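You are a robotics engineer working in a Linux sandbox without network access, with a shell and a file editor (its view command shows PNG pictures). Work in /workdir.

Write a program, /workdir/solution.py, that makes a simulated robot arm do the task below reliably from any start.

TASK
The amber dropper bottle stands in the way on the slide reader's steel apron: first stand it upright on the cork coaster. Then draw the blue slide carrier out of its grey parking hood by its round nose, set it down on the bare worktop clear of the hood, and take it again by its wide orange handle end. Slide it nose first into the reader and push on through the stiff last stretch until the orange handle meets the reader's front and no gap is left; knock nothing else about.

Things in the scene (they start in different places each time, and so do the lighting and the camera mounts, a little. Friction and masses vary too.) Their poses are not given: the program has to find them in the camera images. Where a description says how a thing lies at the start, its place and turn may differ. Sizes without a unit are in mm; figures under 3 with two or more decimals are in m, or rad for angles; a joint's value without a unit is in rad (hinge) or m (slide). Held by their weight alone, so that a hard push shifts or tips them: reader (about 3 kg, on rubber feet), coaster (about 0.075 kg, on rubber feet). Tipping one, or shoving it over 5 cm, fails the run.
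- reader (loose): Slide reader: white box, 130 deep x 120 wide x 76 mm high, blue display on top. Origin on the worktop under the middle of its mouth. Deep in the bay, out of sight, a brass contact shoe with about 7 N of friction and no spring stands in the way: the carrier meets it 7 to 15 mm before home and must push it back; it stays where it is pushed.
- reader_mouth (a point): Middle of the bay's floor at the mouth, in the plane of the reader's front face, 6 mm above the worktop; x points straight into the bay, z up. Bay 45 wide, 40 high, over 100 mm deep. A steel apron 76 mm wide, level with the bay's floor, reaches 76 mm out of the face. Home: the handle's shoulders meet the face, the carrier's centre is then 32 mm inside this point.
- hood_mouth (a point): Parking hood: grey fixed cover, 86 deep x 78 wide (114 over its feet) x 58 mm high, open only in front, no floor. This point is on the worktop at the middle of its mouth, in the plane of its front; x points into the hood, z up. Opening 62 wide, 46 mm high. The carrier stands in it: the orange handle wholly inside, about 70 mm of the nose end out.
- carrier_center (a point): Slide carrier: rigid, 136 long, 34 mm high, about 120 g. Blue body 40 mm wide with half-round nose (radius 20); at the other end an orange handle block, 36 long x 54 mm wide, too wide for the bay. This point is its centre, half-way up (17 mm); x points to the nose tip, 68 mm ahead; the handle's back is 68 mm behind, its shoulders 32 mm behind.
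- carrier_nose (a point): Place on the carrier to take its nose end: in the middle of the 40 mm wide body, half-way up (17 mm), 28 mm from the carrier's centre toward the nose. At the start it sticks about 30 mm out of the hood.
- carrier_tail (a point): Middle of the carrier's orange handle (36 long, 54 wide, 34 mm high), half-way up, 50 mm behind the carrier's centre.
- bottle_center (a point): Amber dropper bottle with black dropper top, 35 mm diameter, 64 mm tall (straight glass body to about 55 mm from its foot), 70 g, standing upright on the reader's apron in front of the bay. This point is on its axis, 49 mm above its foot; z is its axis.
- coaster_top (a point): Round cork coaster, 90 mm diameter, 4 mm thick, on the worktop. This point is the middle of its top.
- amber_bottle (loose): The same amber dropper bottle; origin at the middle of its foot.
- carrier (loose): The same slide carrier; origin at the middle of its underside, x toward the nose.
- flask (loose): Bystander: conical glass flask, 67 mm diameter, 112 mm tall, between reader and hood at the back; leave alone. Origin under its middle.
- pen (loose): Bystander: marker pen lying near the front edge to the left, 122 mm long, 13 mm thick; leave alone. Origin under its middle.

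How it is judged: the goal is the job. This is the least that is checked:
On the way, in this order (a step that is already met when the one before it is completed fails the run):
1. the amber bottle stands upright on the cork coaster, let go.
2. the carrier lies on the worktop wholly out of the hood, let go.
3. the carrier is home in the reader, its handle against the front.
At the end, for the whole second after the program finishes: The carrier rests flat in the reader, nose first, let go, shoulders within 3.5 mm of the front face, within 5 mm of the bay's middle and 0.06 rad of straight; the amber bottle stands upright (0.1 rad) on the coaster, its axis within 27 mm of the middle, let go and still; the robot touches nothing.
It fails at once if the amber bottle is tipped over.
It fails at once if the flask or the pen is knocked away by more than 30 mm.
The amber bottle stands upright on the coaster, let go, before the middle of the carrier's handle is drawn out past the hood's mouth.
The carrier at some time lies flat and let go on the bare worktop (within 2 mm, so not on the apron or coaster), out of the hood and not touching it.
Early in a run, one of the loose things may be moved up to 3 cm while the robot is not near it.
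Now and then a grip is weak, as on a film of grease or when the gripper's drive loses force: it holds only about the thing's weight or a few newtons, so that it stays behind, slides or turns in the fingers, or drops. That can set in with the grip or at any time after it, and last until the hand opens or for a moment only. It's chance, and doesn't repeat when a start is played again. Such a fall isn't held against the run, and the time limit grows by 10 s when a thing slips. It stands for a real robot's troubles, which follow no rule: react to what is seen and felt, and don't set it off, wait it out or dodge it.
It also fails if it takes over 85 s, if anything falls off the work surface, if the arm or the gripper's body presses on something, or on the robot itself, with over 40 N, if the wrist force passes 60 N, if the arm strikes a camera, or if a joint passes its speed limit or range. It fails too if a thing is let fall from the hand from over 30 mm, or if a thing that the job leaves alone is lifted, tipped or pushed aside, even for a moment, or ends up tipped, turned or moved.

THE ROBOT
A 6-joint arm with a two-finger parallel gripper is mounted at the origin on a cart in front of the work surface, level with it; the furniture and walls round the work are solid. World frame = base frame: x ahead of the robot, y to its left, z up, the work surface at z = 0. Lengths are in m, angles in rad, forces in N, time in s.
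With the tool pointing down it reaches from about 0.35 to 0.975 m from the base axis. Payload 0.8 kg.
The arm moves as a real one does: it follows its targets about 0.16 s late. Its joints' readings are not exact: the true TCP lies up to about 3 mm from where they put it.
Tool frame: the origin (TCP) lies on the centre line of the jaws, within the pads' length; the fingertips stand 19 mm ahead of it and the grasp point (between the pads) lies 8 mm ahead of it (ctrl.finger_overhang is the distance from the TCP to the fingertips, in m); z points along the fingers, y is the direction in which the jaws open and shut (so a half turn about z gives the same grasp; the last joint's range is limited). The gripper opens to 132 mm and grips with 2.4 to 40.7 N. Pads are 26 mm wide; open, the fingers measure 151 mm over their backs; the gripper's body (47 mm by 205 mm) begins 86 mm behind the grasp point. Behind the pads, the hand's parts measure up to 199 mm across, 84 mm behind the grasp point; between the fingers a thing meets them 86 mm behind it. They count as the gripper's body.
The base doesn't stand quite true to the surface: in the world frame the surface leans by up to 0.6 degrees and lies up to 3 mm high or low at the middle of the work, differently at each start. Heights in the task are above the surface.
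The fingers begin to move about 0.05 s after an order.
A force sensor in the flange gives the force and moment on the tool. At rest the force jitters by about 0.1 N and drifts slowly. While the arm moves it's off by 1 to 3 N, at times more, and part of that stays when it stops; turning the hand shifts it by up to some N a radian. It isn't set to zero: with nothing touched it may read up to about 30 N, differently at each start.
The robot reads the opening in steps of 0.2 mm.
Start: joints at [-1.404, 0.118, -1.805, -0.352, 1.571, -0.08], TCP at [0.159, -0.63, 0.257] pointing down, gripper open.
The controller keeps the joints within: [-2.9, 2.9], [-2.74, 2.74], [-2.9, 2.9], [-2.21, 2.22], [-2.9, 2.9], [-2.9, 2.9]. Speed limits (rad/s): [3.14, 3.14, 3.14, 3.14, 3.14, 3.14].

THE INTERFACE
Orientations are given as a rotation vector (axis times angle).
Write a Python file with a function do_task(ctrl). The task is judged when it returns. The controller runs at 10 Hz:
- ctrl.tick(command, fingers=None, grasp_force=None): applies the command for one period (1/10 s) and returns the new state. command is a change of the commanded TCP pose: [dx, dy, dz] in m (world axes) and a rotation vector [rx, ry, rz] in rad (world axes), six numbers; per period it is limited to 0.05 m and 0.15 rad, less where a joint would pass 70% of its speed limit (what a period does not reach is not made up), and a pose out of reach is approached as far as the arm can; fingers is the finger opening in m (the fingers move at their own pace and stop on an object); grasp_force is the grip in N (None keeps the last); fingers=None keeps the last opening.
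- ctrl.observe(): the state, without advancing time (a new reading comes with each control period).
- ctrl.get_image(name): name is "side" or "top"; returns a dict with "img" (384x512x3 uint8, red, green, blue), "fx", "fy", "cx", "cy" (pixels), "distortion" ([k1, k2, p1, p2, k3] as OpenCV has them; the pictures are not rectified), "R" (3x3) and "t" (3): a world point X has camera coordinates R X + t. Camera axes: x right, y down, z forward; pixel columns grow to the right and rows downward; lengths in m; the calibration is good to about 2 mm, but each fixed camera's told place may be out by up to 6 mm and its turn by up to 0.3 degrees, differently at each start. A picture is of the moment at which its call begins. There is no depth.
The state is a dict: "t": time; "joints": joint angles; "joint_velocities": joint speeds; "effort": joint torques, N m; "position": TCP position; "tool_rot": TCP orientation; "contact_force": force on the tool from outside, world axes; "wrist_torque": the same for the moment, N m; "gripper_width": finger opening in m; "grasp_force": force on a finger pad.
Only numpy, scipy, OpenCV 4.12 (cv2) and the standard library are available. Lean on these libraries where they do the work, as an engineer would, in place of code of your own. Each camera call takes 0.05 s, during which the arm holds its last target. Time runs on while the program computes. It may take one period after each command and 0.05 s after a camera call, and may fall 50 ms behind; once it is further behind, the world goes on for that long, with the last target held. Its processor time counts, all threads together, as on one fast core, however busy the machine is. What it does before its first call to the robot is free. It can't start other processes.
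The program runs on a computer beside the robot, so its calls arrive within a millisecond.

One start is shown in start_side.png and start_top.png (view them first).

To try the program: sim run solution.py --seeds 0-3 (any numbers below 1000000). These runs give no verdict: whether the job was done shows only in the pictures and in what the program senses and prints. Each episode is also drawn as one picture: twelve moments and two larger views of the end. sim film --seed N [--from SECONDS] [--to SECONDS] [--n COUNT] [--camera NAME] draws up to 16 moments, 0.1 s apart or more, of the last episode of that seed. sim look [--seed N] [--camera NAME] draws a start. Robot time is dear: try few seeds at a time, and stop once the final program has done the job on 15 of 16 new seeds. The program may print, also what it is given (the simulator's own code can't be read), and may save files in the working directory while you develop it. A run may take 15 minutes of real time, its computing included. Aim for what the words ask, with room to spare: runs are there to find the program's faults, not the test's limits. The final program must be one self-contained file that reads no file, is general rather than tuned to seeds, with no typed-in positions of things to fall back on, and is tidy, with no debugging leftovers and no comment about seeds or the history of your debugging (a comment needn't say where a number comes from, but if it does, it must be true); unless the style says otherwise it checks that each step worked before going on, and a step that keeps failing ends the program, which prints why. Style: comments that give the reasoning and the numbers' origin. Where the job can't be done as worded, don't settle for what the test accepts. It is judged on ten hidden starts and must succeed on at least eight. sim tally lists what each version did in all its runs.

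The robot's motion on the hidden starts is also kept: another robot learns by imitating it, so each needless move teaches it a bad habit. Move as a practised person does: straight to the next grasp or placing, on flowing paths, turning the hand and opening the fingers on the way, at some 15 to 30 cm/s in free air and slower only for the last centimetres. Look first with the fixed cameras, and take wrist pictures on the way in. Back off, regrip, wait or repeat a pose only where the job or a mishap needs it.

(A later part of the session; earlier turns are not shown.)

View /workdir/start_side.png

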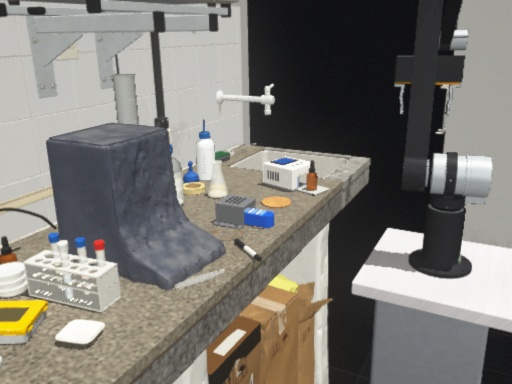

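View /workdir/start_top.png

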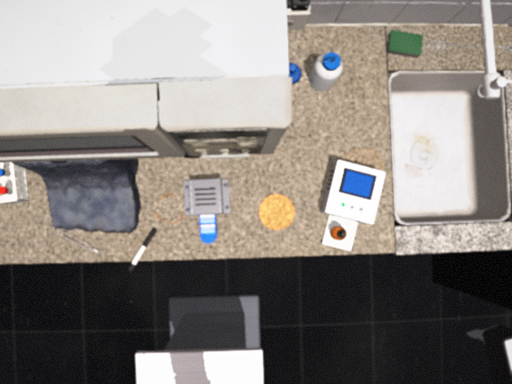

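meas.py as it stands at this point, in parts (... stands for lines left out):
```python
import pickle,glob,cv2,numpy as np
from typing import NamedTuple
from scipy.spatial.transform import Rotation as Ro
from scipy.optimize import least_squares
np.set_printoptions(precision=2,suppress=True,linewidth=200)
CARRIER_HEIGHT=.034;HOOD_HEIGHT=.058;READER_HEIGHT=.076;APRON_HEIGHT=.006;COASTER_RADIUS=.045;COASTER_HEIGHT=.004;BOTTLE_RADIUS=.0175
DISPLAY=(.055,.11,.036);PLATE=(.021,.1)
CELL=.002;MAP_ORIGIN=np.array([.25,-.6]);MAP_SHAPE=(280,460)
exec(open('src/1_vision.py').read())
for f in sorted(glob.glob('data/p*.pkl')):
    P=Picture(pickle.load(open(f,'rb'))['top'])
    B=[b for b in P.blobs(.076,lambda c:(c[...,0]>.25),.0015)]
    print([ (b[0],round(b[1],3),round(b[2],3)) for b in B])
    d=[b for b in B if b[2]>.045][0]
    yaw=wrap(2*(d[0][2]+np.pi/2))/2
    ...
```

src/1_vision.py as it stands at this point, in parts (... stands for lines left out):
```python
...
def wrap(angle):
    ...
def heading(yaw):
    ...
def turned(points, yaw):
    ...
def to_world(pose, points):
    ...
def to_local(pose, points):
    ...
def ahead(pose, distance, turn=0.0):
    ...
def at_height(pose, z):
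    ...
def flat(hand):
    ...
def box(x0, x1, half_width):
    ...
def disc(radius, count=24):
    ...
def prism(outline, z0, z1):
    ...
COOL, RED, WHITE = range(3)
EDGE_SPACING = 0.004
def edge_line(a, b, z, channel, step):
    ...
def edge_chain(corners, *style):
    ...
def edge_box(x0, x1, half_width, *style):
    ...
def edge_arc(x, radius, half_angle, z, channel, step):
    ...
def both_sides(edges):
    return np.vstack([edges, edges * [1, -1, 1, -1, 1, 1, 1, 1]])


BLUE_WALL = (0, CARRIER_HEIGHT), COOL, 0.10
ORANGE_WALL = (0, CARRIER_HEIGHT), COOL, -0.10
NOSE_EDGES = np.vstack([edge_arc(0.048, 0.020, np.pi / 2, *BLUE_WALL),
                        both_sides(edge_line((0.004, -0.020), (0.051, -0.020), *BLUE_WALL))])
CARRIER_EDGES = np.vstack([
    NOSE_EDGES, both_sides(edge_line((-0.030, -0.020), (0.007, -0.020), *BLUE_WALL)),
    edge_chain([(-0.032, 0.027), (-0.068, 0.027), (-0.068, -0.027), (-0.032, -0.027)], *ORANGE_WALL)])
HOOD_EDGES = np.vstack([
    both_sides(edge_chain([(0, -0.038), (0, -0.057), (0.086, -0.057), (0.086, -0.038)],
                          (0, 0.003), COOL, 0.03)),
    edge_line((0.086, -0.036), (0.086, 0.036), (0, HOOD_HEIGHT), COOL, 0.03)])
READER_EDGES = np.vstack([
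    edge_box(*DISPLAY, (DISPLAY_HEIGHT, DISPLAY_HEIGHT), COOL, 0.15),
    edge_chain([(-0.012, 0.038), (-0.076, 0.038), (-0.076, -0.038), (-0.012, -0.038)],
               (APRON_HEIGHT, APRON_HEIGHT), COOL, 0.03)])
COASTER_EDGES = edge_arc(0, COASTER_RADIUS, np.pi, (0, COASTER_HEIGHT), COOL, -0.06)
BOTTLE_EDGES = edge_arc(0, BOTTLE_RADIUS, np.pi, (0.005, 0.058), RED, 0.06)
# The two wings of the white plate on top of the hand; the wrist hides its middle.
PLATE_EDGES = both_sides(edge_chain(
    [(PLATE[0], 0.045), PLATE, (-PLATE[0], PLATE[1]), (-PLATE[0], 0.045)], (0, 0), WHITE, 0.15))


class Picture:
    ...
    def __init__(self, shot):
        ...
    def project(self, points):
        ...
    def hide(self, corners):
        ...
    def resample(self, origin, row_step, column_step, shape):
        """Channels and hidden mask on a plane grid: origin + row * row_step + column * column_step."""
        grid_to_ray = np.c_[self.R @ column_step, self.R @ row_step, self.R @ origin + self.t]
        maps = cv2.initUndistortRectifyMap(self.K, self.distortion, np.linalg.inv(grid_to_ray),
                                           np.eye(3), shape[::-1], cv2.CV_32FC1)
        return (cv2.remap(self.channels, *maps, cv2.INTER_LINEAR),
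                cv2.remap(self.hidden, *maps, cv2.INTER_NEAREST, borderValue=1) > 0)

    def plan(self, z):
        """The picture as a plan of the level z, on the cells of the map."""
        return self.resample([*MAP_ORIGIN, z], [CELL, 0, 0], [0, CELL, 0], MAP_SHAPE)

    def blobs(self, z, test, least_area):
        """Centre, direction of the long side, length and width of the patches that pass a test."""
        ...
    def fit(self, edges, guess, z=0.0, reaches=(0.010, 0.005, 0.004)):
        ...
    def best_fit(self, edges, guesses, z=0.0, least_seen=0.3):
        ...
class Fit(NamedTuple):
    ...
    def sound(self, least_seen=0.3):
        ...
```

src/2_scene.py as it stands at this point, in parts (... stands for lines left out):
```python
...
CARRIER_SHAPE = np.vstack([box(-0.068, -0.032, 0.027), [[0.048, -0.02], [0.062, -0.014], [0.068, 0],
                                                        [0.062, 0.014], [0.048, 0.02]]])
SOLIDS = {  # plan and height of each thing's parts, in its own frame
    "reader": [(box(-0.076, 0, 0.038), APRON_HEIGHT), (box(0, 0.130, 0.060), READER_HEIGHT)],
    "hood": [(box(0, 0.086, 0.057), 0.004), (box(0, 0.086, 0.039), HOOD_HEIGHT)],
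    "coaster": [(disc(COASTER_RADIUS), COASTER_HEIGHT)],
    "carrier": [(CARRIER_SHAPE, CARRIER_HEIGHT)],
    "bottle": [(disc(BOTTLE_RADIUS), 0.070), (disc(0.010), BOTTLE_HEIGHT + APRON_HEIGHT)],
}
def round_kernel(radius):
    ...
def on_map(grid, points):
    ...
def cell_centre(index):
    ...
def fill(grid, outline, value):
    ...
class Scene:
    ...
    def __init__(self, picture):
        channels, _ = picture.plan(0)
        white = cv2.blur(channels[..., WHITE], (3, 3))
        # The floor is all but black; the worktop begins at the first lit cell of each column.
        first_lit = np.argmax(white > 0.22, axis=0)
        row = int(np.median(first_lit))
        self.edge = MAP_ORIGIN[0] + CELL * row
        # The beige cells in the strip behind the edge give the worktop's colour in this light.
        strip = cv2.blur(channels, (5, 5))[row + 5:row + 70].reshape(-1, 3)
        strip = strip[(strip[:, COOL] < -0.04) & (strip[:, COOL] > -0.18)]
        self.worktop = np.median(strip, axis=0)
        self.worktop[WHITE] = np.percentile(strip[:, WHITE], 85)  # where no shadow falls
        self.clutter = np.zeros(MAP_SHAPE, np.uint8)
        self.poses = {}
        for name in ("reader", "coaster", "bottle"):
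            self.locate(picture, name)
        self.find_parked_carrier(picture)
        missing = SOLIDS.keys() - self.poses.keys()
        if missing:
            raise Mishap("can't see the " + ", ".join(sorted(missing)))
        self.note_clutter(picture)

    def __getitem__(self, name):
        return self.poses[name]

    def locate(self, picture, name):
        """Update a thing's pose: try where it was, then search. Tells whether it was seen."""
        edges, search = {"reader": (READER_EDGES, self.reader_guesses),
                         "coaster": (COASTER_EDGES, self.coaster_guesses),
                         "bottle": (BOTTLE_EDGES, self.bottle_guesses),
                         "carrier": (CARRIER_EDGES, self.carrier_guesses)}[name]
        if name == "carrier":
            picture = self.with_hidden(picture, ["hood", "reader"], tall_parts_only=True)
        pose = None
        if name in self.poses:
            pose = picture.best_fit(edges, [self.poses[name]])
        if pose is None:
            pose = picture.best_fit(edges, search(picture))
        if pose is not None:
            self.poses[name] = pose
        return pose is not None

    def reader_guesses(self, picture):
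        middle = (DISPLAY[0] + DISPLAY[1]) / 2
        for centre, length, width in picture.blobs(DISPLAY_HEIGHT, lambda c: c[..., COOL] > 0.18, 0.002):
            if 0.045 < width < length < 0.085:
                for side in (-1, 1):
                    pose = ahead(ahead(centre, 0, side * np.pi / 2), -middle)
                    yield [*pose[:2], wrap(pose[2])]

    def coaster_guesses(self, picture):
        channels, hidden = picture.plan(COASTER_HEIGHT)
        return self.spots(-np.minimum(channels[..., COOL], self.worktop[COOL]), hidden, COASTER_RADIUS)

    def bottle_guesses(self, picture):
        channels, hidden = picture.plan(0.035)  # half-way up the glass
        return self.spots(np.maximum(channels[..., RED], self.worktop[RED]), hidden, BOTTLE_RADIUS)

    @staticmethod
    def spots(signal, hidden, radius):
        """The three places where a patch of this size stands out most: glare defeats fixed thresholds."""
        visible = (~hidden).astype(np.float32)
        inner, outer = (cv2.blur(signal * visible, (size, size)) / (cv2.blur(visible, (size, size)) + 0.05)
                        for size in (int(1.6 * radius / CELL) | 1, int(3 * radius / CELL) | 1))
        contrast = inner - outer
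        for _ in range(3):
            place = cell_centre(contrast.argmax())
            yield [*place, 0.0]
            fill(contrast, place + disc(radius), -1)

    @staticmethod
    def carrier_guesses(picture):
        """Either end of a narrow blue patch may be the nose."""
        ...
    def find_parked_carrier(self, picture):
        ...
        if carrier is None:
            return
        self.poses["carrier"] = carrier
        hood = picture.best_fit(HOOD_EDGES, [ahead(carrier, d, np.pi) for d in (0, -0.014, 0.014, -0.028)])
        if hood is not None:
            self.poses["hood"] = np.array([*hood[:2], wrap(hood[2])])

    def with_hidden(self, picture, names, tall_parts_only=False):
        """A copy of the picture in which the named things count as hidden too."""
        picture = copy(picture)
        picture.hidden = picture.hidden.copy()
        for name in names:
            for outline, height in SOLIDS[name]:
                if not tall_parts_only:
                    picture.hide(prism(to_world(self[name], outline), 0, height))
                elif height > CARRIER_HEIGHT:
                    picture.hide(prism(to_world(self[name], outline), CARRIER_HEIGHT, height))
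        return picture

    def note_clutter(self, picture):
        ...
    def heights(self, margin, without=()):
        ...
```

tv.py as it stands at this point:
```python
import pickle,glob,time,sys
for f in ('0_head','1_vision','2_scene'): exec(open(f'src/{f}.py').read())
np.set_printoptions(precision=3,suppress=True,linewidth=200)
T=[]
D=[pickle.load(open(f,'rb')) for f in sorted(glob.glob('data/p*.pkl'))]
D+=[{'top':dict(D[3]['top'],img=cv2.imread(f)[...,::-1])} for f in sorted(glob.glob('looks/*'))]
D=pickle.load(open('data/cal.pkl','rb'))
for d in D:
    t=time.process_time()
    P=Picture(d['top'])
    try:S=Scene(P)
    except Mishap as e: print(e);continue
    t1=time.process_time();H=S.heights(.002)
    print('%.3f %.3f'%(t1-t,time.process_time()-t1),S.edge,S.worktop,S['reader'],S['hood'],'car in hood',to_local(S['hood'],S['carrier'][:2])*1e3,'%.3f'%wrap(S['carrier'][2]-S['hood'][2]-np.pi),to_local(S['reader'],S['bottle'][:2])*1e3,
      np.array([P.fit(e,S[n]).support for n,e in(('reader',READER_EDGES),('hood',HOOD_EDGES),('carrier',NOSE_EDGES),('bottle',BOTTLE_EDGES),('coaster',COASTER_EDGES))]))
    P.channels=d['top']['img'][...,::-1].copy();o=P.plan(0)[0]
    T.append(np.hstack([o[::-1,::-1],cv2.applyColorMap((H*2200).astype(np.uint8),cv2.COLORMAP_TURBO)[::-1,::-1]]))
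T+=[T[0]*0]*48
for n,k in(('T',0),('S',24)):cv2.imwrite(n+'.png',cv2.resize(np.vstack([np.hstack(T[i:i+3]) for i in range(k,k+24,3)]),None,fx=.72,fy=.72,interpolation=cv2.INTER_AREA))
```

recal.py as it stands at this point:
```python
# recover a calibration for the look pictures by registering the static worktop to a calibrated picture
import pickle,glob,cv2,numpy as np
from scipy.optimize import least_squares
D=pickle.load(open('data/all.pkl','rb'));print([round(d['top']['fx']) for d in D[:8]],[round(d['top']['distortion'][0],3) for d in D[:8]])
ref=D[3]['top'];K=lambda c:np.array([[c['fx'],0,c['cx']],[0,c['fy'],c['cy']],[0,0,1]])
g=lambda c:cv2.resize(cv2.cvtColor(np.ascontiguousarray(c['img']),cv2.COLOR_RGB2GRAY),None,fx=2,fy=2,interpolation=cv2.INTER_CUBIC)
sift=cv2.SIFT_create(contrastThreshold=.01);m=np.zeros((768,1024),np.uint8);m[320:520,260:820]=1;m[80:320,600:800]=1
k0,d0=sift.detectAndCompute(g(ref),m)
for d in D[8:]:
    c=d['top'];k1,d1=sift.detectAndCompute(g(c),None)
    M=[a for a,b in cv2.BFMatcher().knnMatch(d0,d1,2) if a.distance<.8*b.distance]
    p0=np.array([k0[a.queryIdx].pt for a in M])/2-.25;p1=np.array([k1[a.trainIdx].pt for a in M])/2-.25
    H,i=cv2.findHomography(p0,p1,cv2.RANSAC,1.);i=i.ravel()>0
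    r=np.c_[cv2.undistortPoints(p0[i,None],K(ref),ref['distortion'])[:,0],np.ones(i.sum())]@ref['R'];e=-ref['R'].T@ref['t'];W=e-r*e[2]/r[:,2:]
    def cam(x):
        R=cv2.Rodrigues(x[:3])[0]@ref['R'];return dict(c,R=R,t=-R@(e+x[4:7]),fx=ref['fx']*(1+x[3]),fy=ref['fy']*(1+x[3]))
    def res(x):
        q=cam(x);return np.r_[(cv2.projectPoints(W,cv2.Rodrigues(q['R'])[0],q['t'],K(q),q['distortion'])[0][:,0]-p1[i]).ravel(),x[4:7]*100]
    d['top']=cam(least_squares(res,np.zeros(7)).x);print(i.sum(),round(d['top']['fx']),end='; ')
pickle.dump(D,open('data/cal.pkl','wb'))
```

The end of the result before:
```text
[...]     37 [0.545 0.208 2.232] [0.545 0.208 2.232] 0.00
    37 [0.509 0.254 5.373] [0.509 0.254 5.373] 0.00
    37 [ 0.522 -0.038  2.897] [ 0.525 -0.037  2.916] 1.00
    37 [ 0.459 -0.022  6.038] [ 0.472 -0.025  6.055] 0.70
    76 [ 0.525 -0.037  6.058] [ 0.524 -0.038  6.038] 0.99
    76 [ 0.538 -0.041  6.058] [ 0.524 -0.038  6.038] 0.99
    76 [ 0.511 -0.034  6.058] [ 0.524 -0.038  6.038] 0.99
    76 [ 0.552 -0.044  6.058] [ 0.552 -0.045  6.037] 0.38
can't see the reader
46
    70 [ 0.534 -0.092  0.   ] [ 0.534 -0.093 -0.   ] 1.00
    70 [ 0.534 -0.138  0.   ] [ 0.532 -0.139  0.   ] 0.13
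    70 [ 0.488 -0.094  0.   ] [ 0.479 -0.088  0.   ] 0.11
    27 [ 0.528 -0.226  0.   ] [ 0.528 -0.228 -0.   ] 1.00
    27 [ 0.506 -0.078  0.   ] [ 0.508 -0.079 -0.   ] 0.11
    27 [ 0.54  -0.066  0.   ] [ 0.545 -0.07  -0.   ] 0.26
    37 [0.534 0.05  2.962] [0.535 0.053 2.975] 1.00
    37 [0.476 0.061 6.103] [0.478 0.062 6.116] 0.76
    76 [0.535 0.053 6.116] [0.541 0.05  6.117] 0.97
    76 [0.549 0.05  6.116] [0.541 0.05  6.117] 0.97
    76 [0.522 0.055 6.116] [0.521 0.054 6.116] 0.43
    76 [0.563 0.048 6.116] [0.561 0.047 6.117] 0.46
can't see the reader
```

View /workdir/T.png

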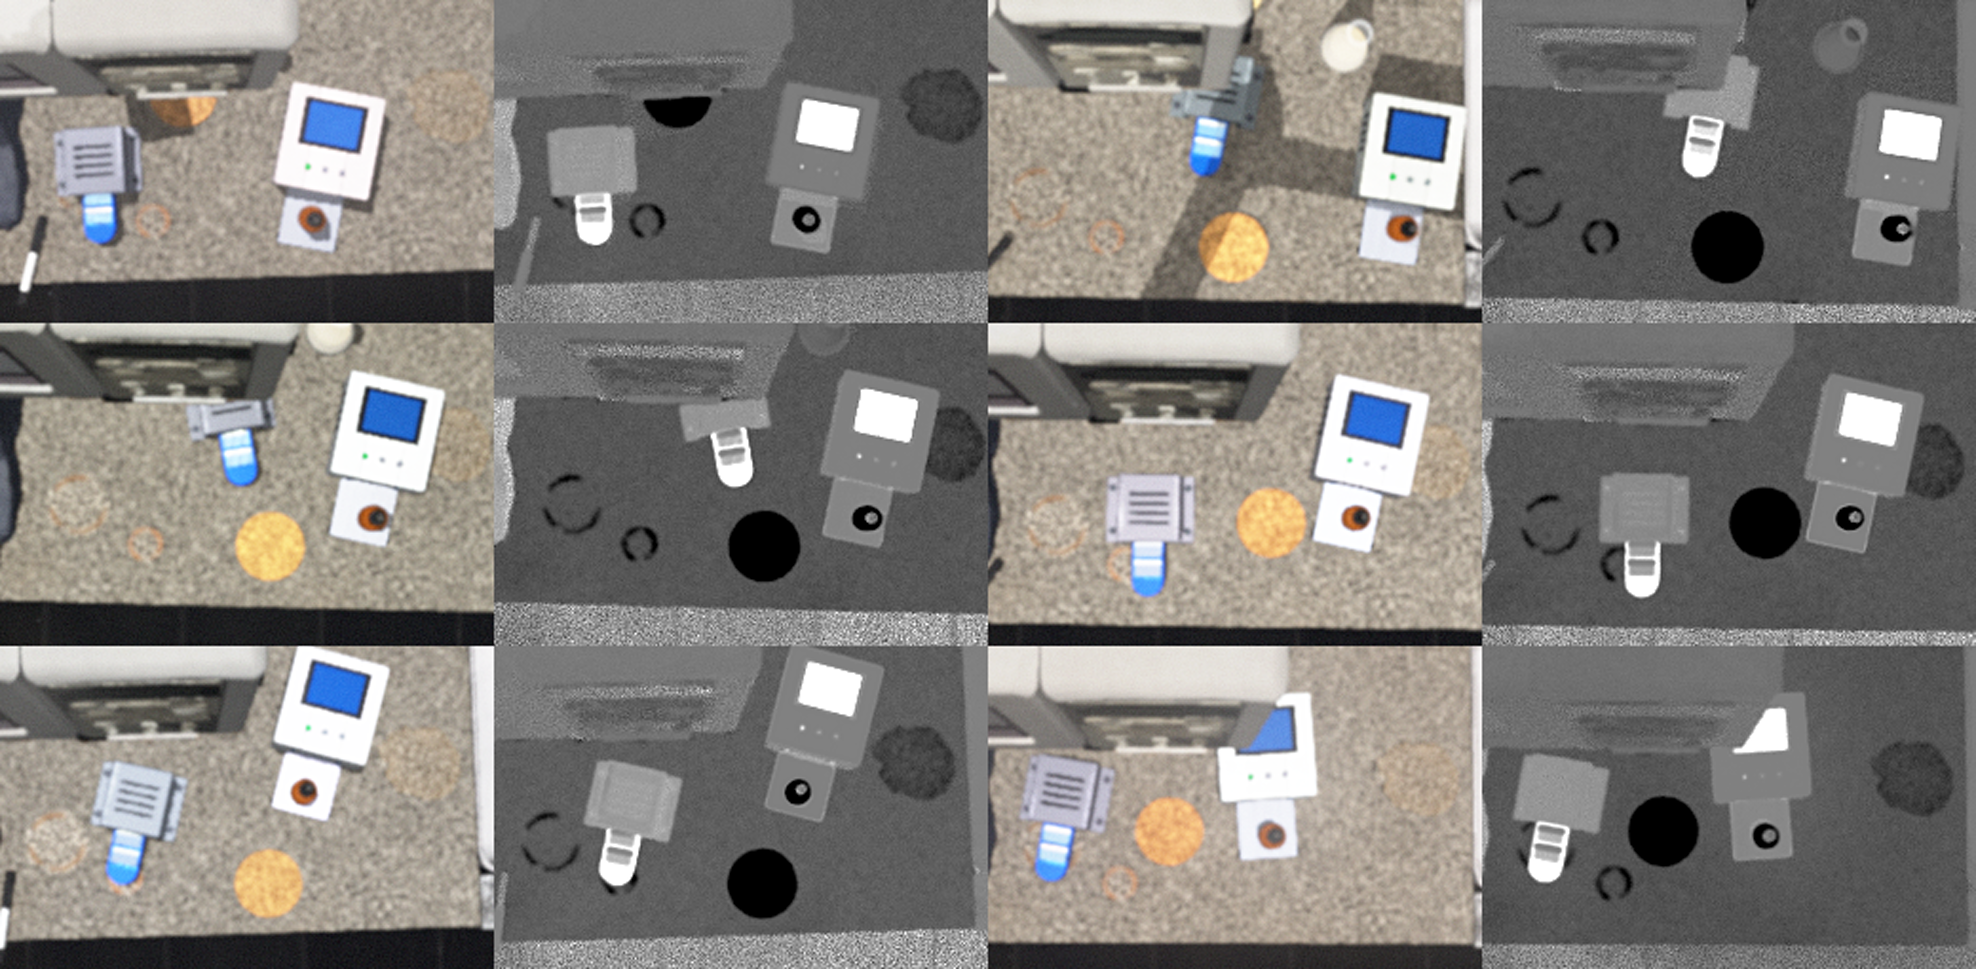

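```bash
cd /workdir; python3 - <<'E'
p='src/1_vision.py';s=open(p).read()
a=s.index("HOOD_EDGES =");b=s.index("COASTER_EDGES =")
s=s[:a]+'''HOOD_EDGES = np.vstack([
    both_sides(edge_chain([(0, -0.036), (0, -0.057), (0.086, -0.057)], (0, 0.003), COOL, 0.03)),
    both_sides(edge_line((0, -0.023), (0, -0.040), (0, HOOD_HEIGHT), COOL, 0.03)),
    edge_line((0.086, -0.036), (0.086, 0.036), (0, HOOD_HEIGHT), COOL, 0.03)])
READER_EDGES = np.vstack([
    edge_box(*DISPLAY, (DISPLAY_HEIGHT, DISPLAY_HEIGHT), COOL, 0.15),
    both_sides(edge_line((0, -0.042), (0, -0.060), (0.005, READER_HEIGHT), COOL, 0.025)),
    edge_chain([(-0.008, 0.038), (-0.076, 0.038), (-0.076, -0.038), (-0.008, -0.038)],
               (APRON_HEIGHT, APRON_HEIGHT), COOL, 0.025)])
'''+s[b:]
a=s.index("    def plan(self, z)")
s=s[:a]+'''    def plan(self):
        """The picture as a plan of the worktop, on the cells of the map."""
        return self.resample([*MAP_ORIGIN, 0], [CELL, 0, 0], [0, CELL, 0], MAP_SHAPE)

    def search(self, edges, guesses, z=0.0):
        """The guess whose outline lies on the most colour steps; of equals, the earliest."""
        channels, hidden = self.plan()
        channels[hidden] = np.nan
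        edges = edges[::3]
        yaws = guesses[:, None, 2]
        points = turned(edges[:, :2], yaws) + guesses[:, None, :2]
        # Where the plan shows each point, given that it stands above the worktop.
        stretch = self.eye[2] / (self.eye[2] - z - edges[:, 4:6].mean(1))
        cells = (self.eye[:2] + (points - self.eye[:2]) * stretch[:, None] - MAP_ORIGIN) / CELL
        outward = turned(edges[:, 2:4], yaws) * 0.004 / CELL
        inside, outside = (cv2.remap(channels, (cells + side * outward)[..., ::-1].astype(np.float32), None,
                                     cv2.INTER_NEAREST)[:, np.arange(len(edges)), edges[:, 6].astype(int)]
                           for side in (-1, 1))
        votes = np.nan_to_num(np.tanh((inside - outside) / edges[:, 7] / 2), nan=0.3).sum(1)
        return guesses[np.argmax(votes - np.linspace(0, 0.5, len(votes)))]

    def fit(self, edges, guess, z=0.0, reaches=(0.009, 0.005, 0.004)):
        """Move an outline, standing at height z, on to the nearest colour edges."""
        pose = np.array(guess, float)
        rows, channel, step = np.arange(len(edges)), edges[:, 6].astype(int), edges[:, 7]
        # Blur and glare swell or shrink a part all round, so each colour has its swell as an unknown.
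        colours = step[:, None] == np.unique(step)
        # The damping leaves alone whatever the visible edges don't determine.
        damping = np.diag([0.3, 0.3, 3e-4, *[1.0] * colours.shape[1]])
        change = np.zeros(len(damping))
        for reach in reaches:
            points, normals = to_world(pose, edges[:, :2]), turned(edges[:, 2:4], pose[2])
            # A wall that faces the camera ends the silhouette at its foot, any other at its top.
            facing = np.sum(normals * (self.eye[:2] - points), 1) > 0
            height = z + np.where(facing, edges[:, 4], edges[:, 5])
            pixel, next_mm = self.project(np.stack([np.c_[points + d * normals, height] for d in (0, 0.001)]))
            mm = np.arange(-round(reach * 1000) - 2, round(reach * 1000) + 3)
            across = (pixel[:, None] + mm[:, None] * (next_mm - pixel)[:, None]).astype(np.float32)
            profile = cv2.remap(self.channels, across, None, cv2.INTER_CUBIC)[rows, :, channel]
            covered = cv2.remap(self.hidden, across, None, cv2.INTER_NEAREST, borderValue=1)
            seen = ~covered[:, np.abs(mm) <= 3].any(1)
            # The edge is the middle of the steepest step, taken over 4 mm (the blur's width).
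            drop = (profile[:, :-4] - profile[:, 4:]) / step[:, None] * (covered[:, 2:-2] == 0)
            peak, where = drop.max(1), mm[2:-2]
            crest = np.maximum(drop - 0.6 * peak[:, None], 0) * (np.abs(where - where[drop.argmax(1), None]) <= 3)
            miss = 0.001 * (crest @ where) / (crest.sum(1) + 1e-9)
            found = seen & (peak > 1)
            # Reweighted least squares, so that edges of other things have no say.
            lever = turned(points - pose[:2], np.pi / 2)
            slopes = np.c_[normals, np.sum(lever * normals, 1), colours]
            change[:3] = 0
            for _ in range(4):
                weight = found / (1 + ((miss - slopes @ change) / (reach / 4)) ** 2)
                change = np.linalg.solve(slopes.T @ (weight[:, None] * slopes) + damping, slopes.T @ (weight * miss))
            pose += change[:3]
        agree = found & (np.abs(miss - slopes @ change) < 0.0015) & (np.abs(miss) < 0.003)
        return Fit(pose, agree.sum() / max(seen.sum(), 1), seen.mean())

    def find(self, edges, guesses, z=0.0):
        return self.fit(edges, self.search(edges, guesses, z), z)


class Fit(NamedTuple):
    pose: np.ndarray
    support: float  # share of the visible outline that lies on an edge
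    seen: float     # share of the outline that the arm doesn't hide

    @property
    def sound(self):
        # The shelf can hide over half of a thing, so a third of the outline has to do.
        return self.support > 0.33 and self.support * self.seen > 0.2


def around(pose, reach, turn=0.0, step=0.004):
    """Poses on a grid about the given one, nearest first."""
    shifts = step * np.arange(-round(reach / step), round(reach / step) + 1)
    turns = 0.07 * np.arange(-round(turn / 0.07), round(turn / 0.07) + 1)
    grid = np.stack(np.meshgrid(shifts, shifts, turns), -1).reshape(-1, 3)
    grid = grid[np.hypot(grid[:, 0], grid[:, 1]) <= reach + step / 2]
    return pose + grid[np.argsort(np.linalg.norm(grid * [1, 1, 0.07], axis=1))]


'''
open(p,'w').write(s)

p='src/2_scene.py';s=open(p).read()
s=s.replace("plan(0)","plan()")
a=s.index("        self.poses = {}");b=s.index("    def with_hidden")
s=s[:a]+'''        self.poses = {}
        self.keep("coaster", self.best(picture.find(COASTER_EDGES, around(spot, COASTER_RADIUS))
                                       for spot in self.spots(picture, COOL, -1, COASTER_RADIUS)))
        self.keep("bottle", self.best(picture.find(BOTTLE_EDGES, around(spot, 0.016))
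                                      for spot in self.spots(picture, RED, 1, BOTTLE_RADIUS)))
        # The bottle stands about the middle of the apron, and the mouth faces the arm's side.
        aprons = around(np.array([*self["bottle"][:2], 0]), 0.025, 0.8, 0.005)
        self.keep("reader", picture.find(READER_EDGES, ahead(aprons, 0.040)))
        self.keep("carrier", self.find_carrier(picture, NOSE_EDGES))
        # With about 70 mm of the carrier out, the hood's mouth is near the carrier's centre.
        mouth = ahead(self["carrier"], 0.002, np.pi)
        mouth[2] = wrap(mouth[2])
        hood = picture.find(HOOD_EDGES, np.array([ahead(mouth, d) for d in np.arange(-0.032, 0.02, 0.004)]))
        self.poses["hood"] = hood.pose if hood.sound else mouth  # the shelf may hide the hood
        self.note_clutter(picture)

    def __getitem__(self, name):
        return self.poses[name]

    def keep(self, name, fit):
        if not fit.sound:
            raise Mishap(f"can't see the {name}")
        self.poses[name] = fit.pose

    @staticmethod
    def best(fits):
        return max(fits, key=lambda fit: fit.support * fit.seen)

    def spots(self, picture, channel, sign, radius):
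        """The two places where a patch of this size stands out most: glare defeats fixed thresholds."""
        channels, hidden = picture.plan()
        signal = np.maximum(sign * (channels[..., channel] - self.worktop[channel]), 0) * ~hidden
        inner, outer = (cv2.blur(signal, (int(k * radius / CELL) | 1,) * 2) for k in (1.6, 3))
        contrast = inner - outer
        for _ in range(2):
            place = cell_centre(contrast.argmax())
            yield np.array([*place, 0.0])
            fill(contrast, place + disc(2 * radius), -1)

    def find_carrier(self, picture, edges):
        """The nose is the bluest patch, but for the reader's display; it may point any way."""
        picture = self.with_hidden(picture, ["reader"], tall_parts_only=True)
        # The plain blue top of the nose is centred 52 mm ahead of the carrier's centre.
        return self.best(picture.find(edges, ahead(around(spot, 0.012, np.pi), -0.052))
                         for spot in self.spots(picture, COOL, 1, 0.016))

    def follow(self, picture, name):
        """Look for a thing near where it was (it may have been moved 3 cm). Tells if it was seen."""
        edges, turn = {"reader": (READER_EDGES, 0.21), "carrier": (CARRIER_EDGES, 0.21),
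                       "coaster": (COASTER_EDGES, 0), "bottle": (BOTTLE_EDGES, 0)}[name]
        if name == "carrier":
            picture = self.with_hidden(picture, ["hood", "reader"], tall_parts_only=True)
        fit = picture.fit(edges, self[name])
        if fit.support < 0.85:
            fit = self.best([fit, picture.find(edges, around(self[name], 0.036, turn))])
        if fit.sound:
            self.poses[name] = fit.pose
        return fit.sound

'''+s[b:]
open(p,'w').write(s)
E
for i in $(seq 140 239); do f=$(sim look --seed $i --camera top | awk '{print $2}'); mv $f looks/$i.png; done
python3 - <<'E'
import pickle,glob,cv2
D=[pickle.load(open(f,'rb')) for f in sorted(glob.glob('data/p*.pkl'))]
D+=[{'top':dict(D[3]['top'],img=cv2.imread(f)[...,::-1])} for f in sorted(glob.glob('looks/*'))]
pickle.dump(D,open('data/all.pkl','wb'))
E
python3 recal.py >/dev/null
cat > tv.py <<'E'
import pickle,glob,time,sys
for f in ('0_head','1_vision','2_scene'): exec(open(f'src/{f}.py').read())
np.set_printoptions(precision=3,suppress=True,linewidth=200)
T=[];A=[]
for i,d in enumerate(pickle.load(open('data/cal.pkl','rb'))):
    t=time.process_time();P=Picture(d['top'])
    try:S=Scene(P)
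    except Mishap as e: print(i,e);S=None
    t=time.process_time()-t;bad=S is None
    if S:
        sup=np.array([P.fit(e,S[n]).support for n,e in(('reader',READER_EDGES),('hood',HOOD_EDGES),('carrier',NOSE_EDGES),('bottle',BOTTLE_EDGES),('coaster',COASTER_EDGES))])
        rel=np.r_[to_local(S['hood'],S['carrier'][:2])*1e3,wrap(S['carrier'][2]-S['hood'][2]-np.pi),to_local(S['reader'],S['bottle'][:2])*1e3]
        A.append(np.r_[t,S.edge,S['reader'],S['hood'],S['coaster'][:2],rel]);bad=sup.min()<.72
        if bad:print(i,sup,rel,S['coaster'])
    if bad:
        o=cv2.resize(d['top']['img'][...,::-1],None,fx=2,fy=2)
        if S:
            for n in SOLIDS:
                for ol,h in SOLIDS[n]:cv2.polylines(o,[(P.project(np.c_[to_world(S[n],ol),np.full(len(ol),h)])*2+.5).round().astype(np.int32)],True,(0,0,255))
        T.append(cv2.putText(o[220:560,300:790].copy(),str(i),(5,25),0,1,(0,255,0),2))
A=np.array(A);print(A.min(0),A.max(0),np.sort(A[:,8])[-10:],sep='\n')
n=(len(T)+3)//4*4;T+=[T[0]*0]*4
cv2.imwrite('T.png',np.vstack([np.hstack(T[i:i+4]) for i in range(0,min(n,24),4)]))
E
python3 tv.py
```

View /workdir/T.png

```text
1 [0.967 0.974 1.    0.519 1.   ] [  1.731   0.341   0.017 -41.579  -6.451] [ 0.444 -0.149  0.   ]
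2 [0.959 0.923 0.919 0.704 1.   ] [  0.735   0.271   0.003 -45.743   5.636] [ 0.531 -0.14  -0.   ]
4 [0.942 0.949 1.    0.593 0.971] [  4.138   1.723   0.033 -43.388   5.64 ] [ 0.439 -0.116  0.   ]
7 [0.959 0.897 0.973 0.667 1.   ] [  2.799   0.479  -0.002 -46.392  -3.298] [ 0.555 -0.114 -0.   ]
8 [0.983 0.974 1.    0.519 1.   ] [  1.267  -0.628   0.011 -38.97   -1.356] [ 0.551 -0.232  0.   ]
9 [0.884 0.962 1.    0.481 1.   ] [  4.224   0.686   0.011 -41.624 -14.432] [ 0.563 -0.144  0.   ]
10 [0.975 0.897 0.919 1.    0.471] [  5.008   0.277   0.008 -37.156  -0.059] [ 0.634 -0.074 -0.   ]
11 [0.983 0.974 1.    0.704 0.943] [  1.22    0.725   0.017 -43.422  10.147] [ 0.553 -0.186  0.   ]
13 [0.942 0.962 1.    0.37  1.   ] [  0.461   0.394   0.023 -47.986  -7.325] [ 0.565 -0.171  0.   ]
14 [0.967 0.603 0.973 0.815 1.   ] [ -0.646  -1.058  -0.021 -32.124  -8.973] [ 0.455 -0.195  0.   ]
15 [0.992 0.859 0.865 0.667 0.914] [ -3.157   1.82   -0.009 -51.64   -9.709] [ 0.451 -0.093 -0.   ]
16 [0.934 0.474 1.    0.852 1.   ] [ -0.733  -0.      0.001 -43.957 -11.019] [ 0.466 -0.192 -0.   ]
17 can't see the bottle
21 [0.934 0.974 1.    0.519 1.   ] [ -5.349   1.081   0.009 -45.247 -10.206] [ 0.463 -0.259 -0.   ]
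22 [0.95  0.987 1.    0.444 0.971] [  3.635   0.295   0.001 -40.881  -8.709] [ 0.498 -0.233 -0.   ]
26 [0.934 0.987 1.    0.481 1.   ] [ -0.158   1.325   0.021 -37.155  -3.669] [ 0.573 -0.153 -0.   ]
27 can't see the bottle
28 [0.926 1.    0.973 0.63  0.986] [  4.68    0.915   0.006 -45.454  -8.278] [ 0.472 -0.177 -0.   ]
30 [0.95 1.   1.   0.63 1.  ] [  3.859   1.464   0.016 -45.009   0.077] [ 0.573 -0.217  0.   ]
32 [0.983 0.987 1.    0.333 1.   ] [ -0.935   1.038   0.016 -31.698  -7.903] [ 0.496 -0.203  0.   ]
38 [0.934 0.987 1.    0.333 1.   ] [  2.674  -0.582   0.016 -37.721  -8.989] [ 0.539 -0.212  0.   ]
41 [0.967 0.962 1.    0.593 1.   ] [  0.647  -0.112   0.008 -47.848   0.553] [ 0.493 -0.22  -0.   ]
44 [0.942 0.987 1.    0.444 0.971] [ -3.361   1.721  -0.002 -48.755  -0.929] [ 0.555 -0.172  0.   ]
50 [0.942 0.949 1.    0.444 1.   ] [ -2.085   0.996   0.022 -47.562   1.714] [ 0.535 -0.16   0.   ]
53 can't see the reader
69 [0.992 0.949 1.    0.593 1.   ] [ -1.85   -0.891   0.002 -41.332   1.954] [ 0.455 -0.257 -0.   ]
77 [0.942 0.962 1.    0.704 0.957] [  1.383  -0.23    0.007 -41.364  -3.063] [ 0.501 -0.221 -0.   ]
78 [0.959 1.    0.973 0.519 1.   ] [ -4.24    0.205  -0.014 -46.921  -9.504] [ 0.471 -0.23   0.   ]
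79 [0.95  0.59  0.865 0.963 1.   ] [  2.873   0.49    0.011 -40.125  -5.43 ] [ 0.523 -0.166  0.   ]
80 [0.934 0.167 1.    0.704 0.986] [  2.     -0.      0.    -50.167   2.334] [ 0.572 -0.128  0.   ]
83 [0.967 0.936 0.946 0.63  1.   ] [ -2.565  -0.066   0.038 -32.707   7.511] [ 0.444 -0.222  0.   ]
84 [0.934 0.256 1.    0.667 1.   ] [  2.     -0.     -0.    -47.385  -9.534] [ 0.533 -0.149 -0.   ]
87 [0.992 0.962 0.946 0.481 1.   ] [ -1.225   2.069  -0.011 -39.191  -5.993] [ 0.485 -0.137 -0.   ]
88 [0.95  0.974 0.973 0.704 1.   ] [  4.756   0.246   0.011 -44.278   6.246] [ 0.499 -0.186  0.   ]
90 [0.983 0.295 1.    1.    1.   ] [  2.     -0.     -0.    -42.871   3.18 ] [ 0.466 -0.076  0.   ]
95 [0.975 0.974 0.838 0.63  1.   ] [ -0.017  -0.004   0.013 -32.054   8.165] [ 0.536 -0.142  0.   ]
97 [0.95  0.962 1.    0.667 1.   ] [ -2.833   0.43    0.016 -37.291  -3.363] [ 0.5   -0.098  0.   ]
98 [0.95  0.962 1.    0.481 1.   ] [  1.638   1.737   0.013 -42.839   5.746] [ 0.478 -0.132  0.   ]
99 [0.942 0.949 1.    0.333 1.   ] [ -3.82    0.726   0.018 -38.96   10.546] [ 0.446 -0.188  0.   ]
102 [0.95  0.974 1.    0.704 1.   ] [  4.343  -0.318  -0.008 -45.147   2.393] [ 0.474 -0.203  0.   ]
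103 can't see the bottle
104 can't see the bottle
107 [0.959 0.962 1.    1.    0.657] [ -1.339   0.189   0.029 -48.925   9.267] [ 0.619 -0.146 -0.   ]
108 [0.942 0.974 0.973 0.444 1.   ] [ -3.191   1.07    0.001 -49.852  -8.042] [ 0.535 -0.271 -0.   ]
110 can't see the bottle
116 [0.992 0.333 1.    0.741 1.   ] [  2.      0.     -0.    -35.963  -5.058] [ 0.453 -0.166 -0.   ]
119 [0.975 0.949 1.    0.63  1.   ] [ -2.443  -0.018  -0.028 -40.2    -1.102] [ 0.46  -0.231  0.   ]
122 [0.975 1.    1.    0.704 0.986] [ -0.922   1.001   0.003 -33.018   3.314] [ 0.452 -0.19  -0.   ]
128 [0.909 0.987 0.892 0.704 1.   ] [ -0.108  -0.368  -0.01  -34.622 -11.283] [ 0.461 -0.288  0.   ]
129 [0.942 0.987 1.    0.556 0.986] [ -4.016   0.203   0.019 -45.341  -8.823] [ 0.489 -0.255 -0.   ]
130 [0.992 0.91  1.    0.593 1.   ] [ -0.558   0.807  -0.014 -46.598   3.765] [ 0.534 -0.174  0.   ]
133 [0.942 0.859 1.    0.63  1.   ] [ -2.351   1.196  -0.024 -46.581  -0.757] [ 0.448 -0.105 -0.   ]
134 [0.975 0.974 1.    0.704 1.   ] [  2.745   0.101  -0.001 -36.88   -8.891] [ 0.454 -0.222  0.   ]
137 [0.942 0.41  0.973 1.    0.971] [ -1.598   1.5    -0.022 -39.873   9.922] [ 0.516 -0.191 -0.   ]
138 [0.983 1.    1.    0.667 1.   ] [ -2.233   1.169  -0.008 -36.012  -2.959] [ 0.468 -0.266 -0.   ]
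140 can't see the bottle
144 can't see the bottle
[  0.061   0.372   0.476  -0.427  -0.351   0.463  -0.164  -0.248   0.439  -0.288  -6.217  -1.058  -0.028 -52.632 -14.432]
[  0.089   0.386   0.639  -0.216   0.087   0.65    0.063   0.247   0.634  -0.049   5.129   2.069   0.046 -31.698  11.668]
[0.567 0.57  0.572 0.573 0.573 0.578 0.581 0.602 0.619 0.634]
```

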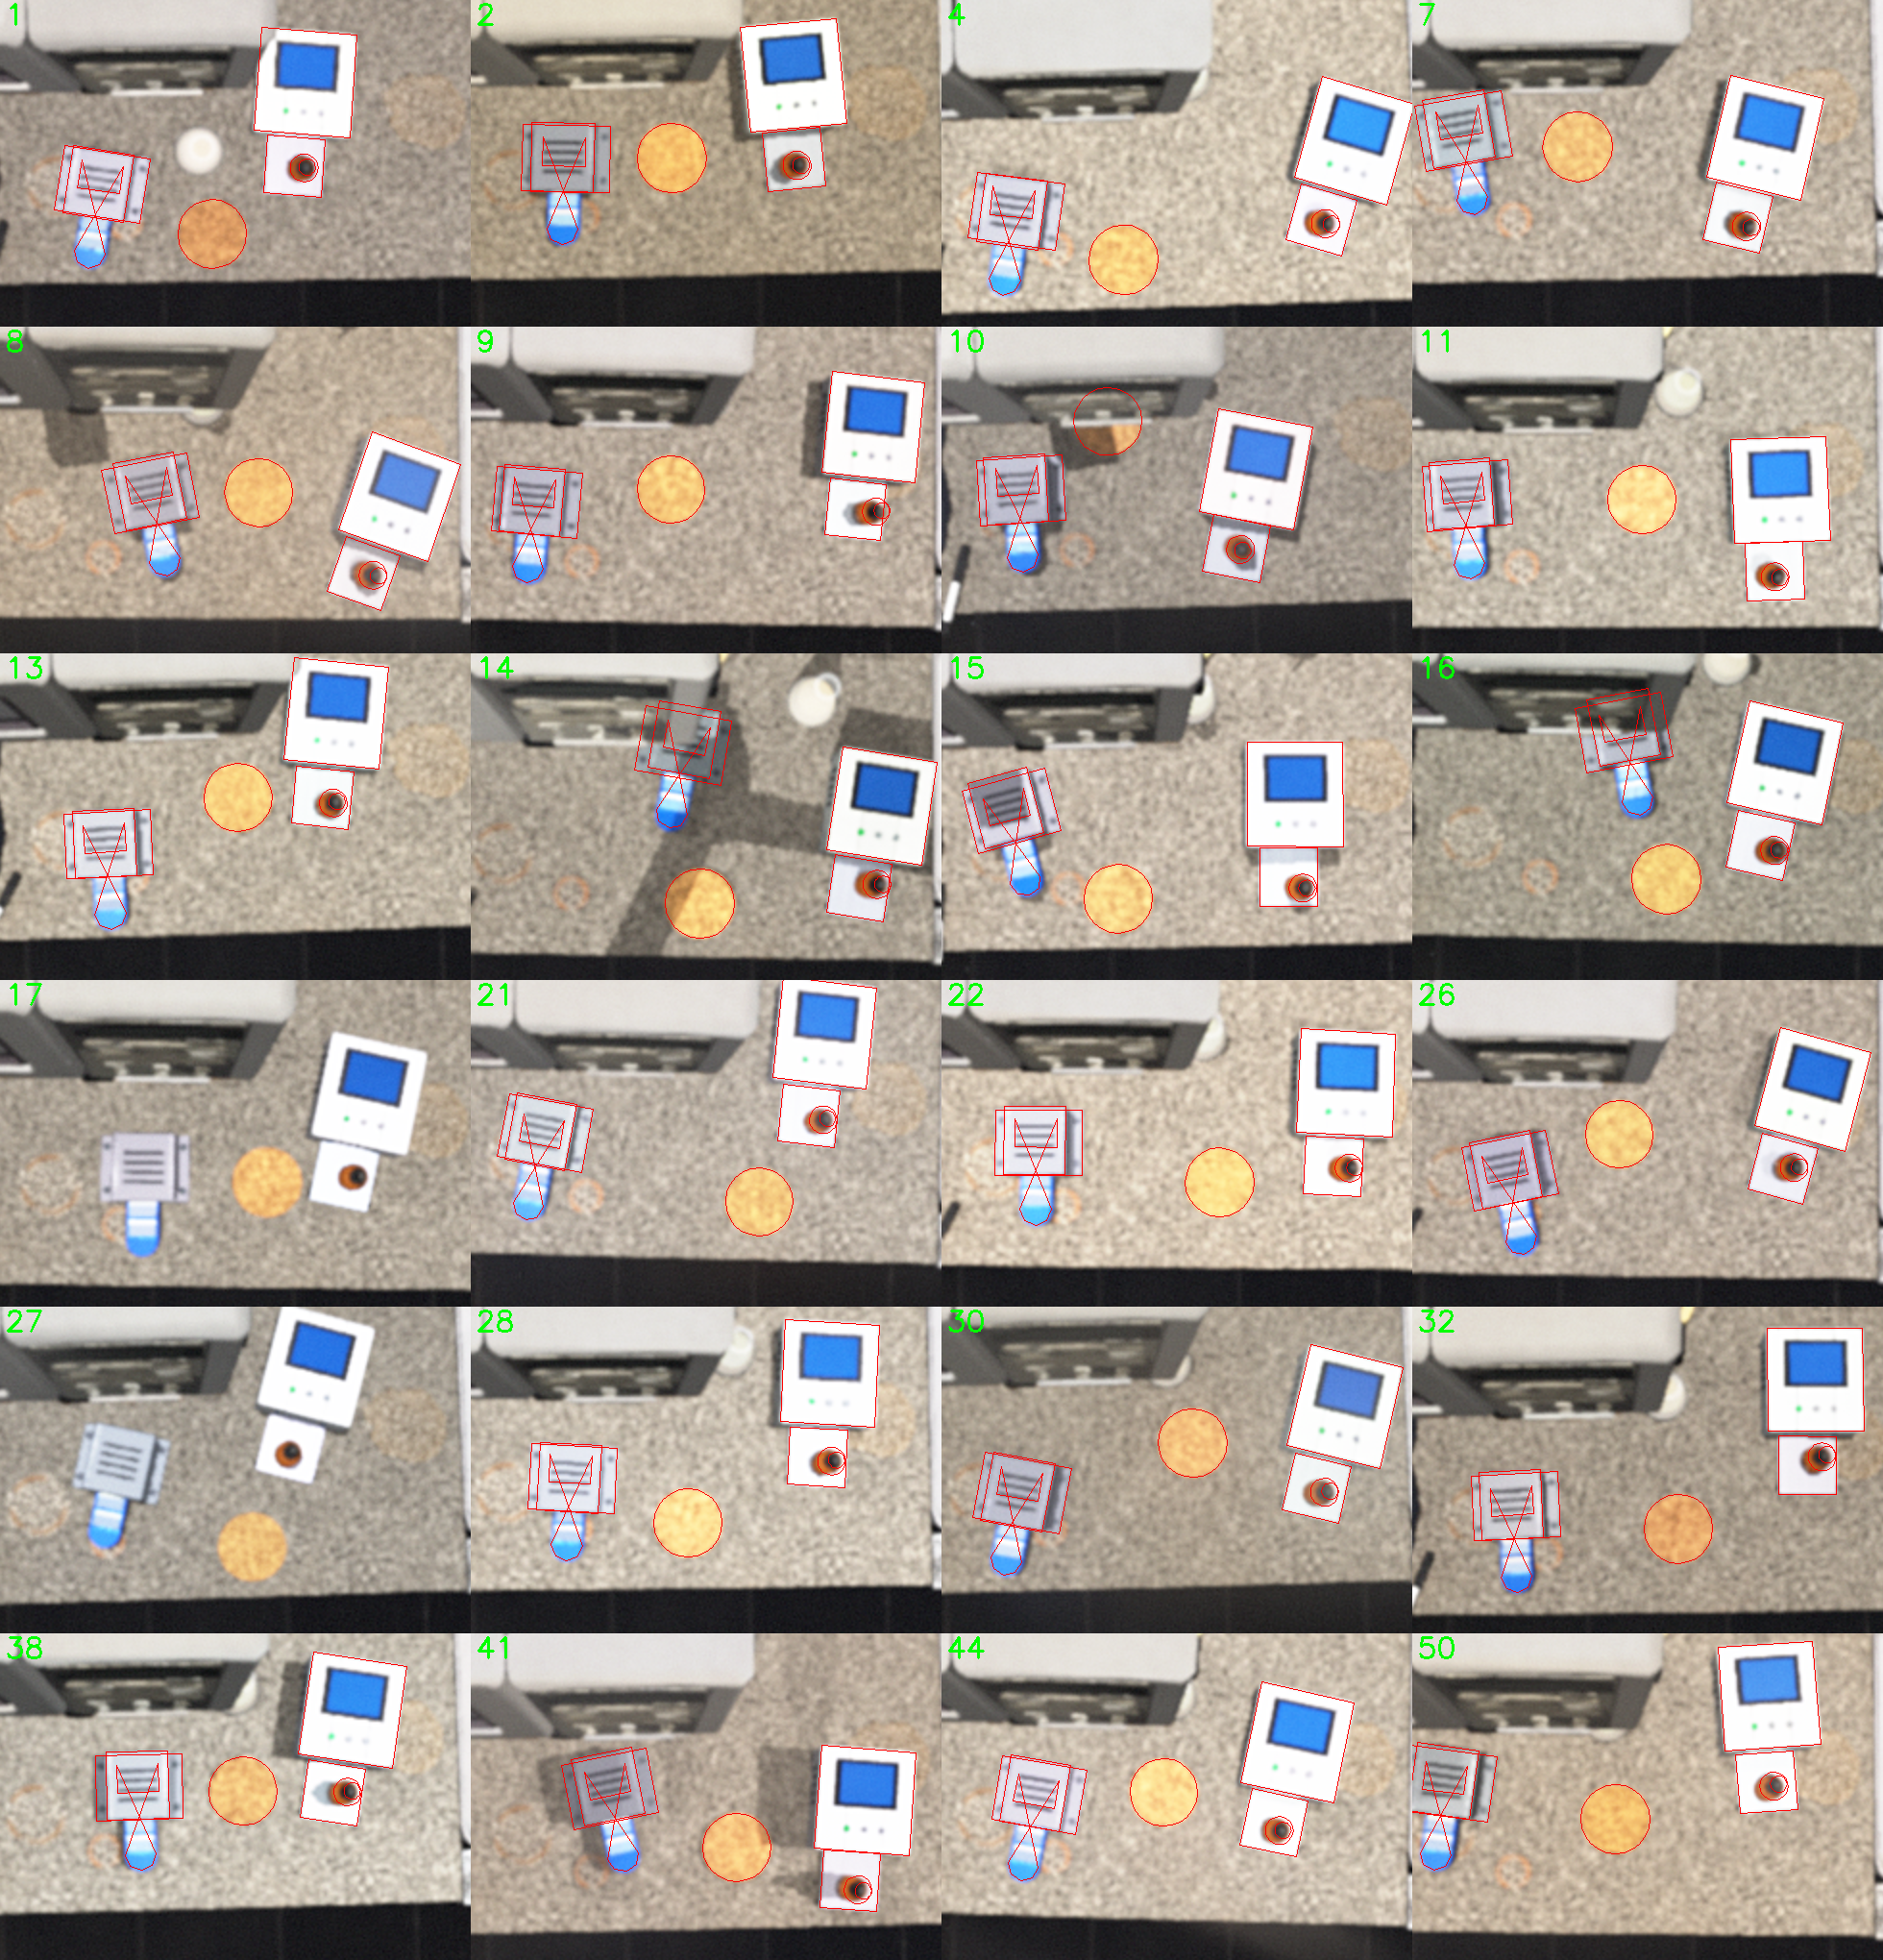

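```bash
cd /workdir; python3 - <<'E'
p='src/1_vision.py';s=open(p).read()
s=s.replace("BOTTLE_EDGES = edge_arc(0, BOTTLE_RADIUS, np.pi,","# The bright apron's blur takes about 2 mm off the dark bottle.\nBOTTLE_EDGES = edge_arc(0, BOTTLE_RADIUS - 0.002, np.pi,").replace("(np.abs(miss) < 0.003)","(np.abs(miss) < 0.0035)")
open(p,'w').write(s)
E
python3 tv.py
```

View /workdir/T.png

```text
10 [0.975 0.897 0.919 1.    0.471] [  5.008   0.277   0.008 -37.105  -0.064] [ 0.634 -0.074 -0.   ]
14 [0.975 0.603 0.973 0.917 1.   ] [ -0.646  -1.058  -0.021 -32.159  -8.954] [ 0.455 -0.195  0.   ]
16 [0.942 0.474 1.    1.    1.   ] [ -0.733  -0.      0.001 -43.916 -10.988] [ 0.466 -0.192 -0.   ]
79 [0.95  0.59  0.865 0.958 1.   ] [  2.873   0.49    0.011 -40.131  -5.418] [ 0.523 -0.166  0.   ]
80 [0.934 0.167 1.    1.    0.986] [  2.     -0.      0.    -50.157   2.238] [ 0.572 -0.128  0.   ]
84 [0.934 0.256 1.    0.958 1.   ] [  2.     -0.     -0.    -47.594  -9.578] [ 0.533 -0.149 -0.   ]
90 [0.983 0.359 1.    1.    1.   ] [  3.728   2.909   0.006 -42.863   3.146] [ 0.466 -0.076  0.   ]
107 [0.959 0.962 1.    1.    0.657] [ -1.339   0.189   0.029 -48.92    9.279] [ 0.619 -0.146 -0.   ]
116 [0.992 0.333 1.    1.    1.   ] [  2.      0.     -0.    -36.028  -5.079] [ 0.453 -0.166 -0.   ]
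137 [0.942 0.41  0.973 1.    0.971] [ -1.598   1.5    -0.022 -39.887   9.967] [ 0.516 -0.191 -0.   ]
[  0.068   0.372   0.476  -0.427  -0.351   0.463  -0.164  -0.248   0.439  -0.288  -6.217  -1.058  -0.028 -52.626 -14.578]
[  0.097   0.386   0.639  -0.216   0.087   0.65    0.063   0.247   0.634  -0.049   5.129   2.909   0.046 -31.418  11.561]
[0.57  0.572 0.573 0.573 0.578 0.581 0.582 0.602 0.619 0.634]
```

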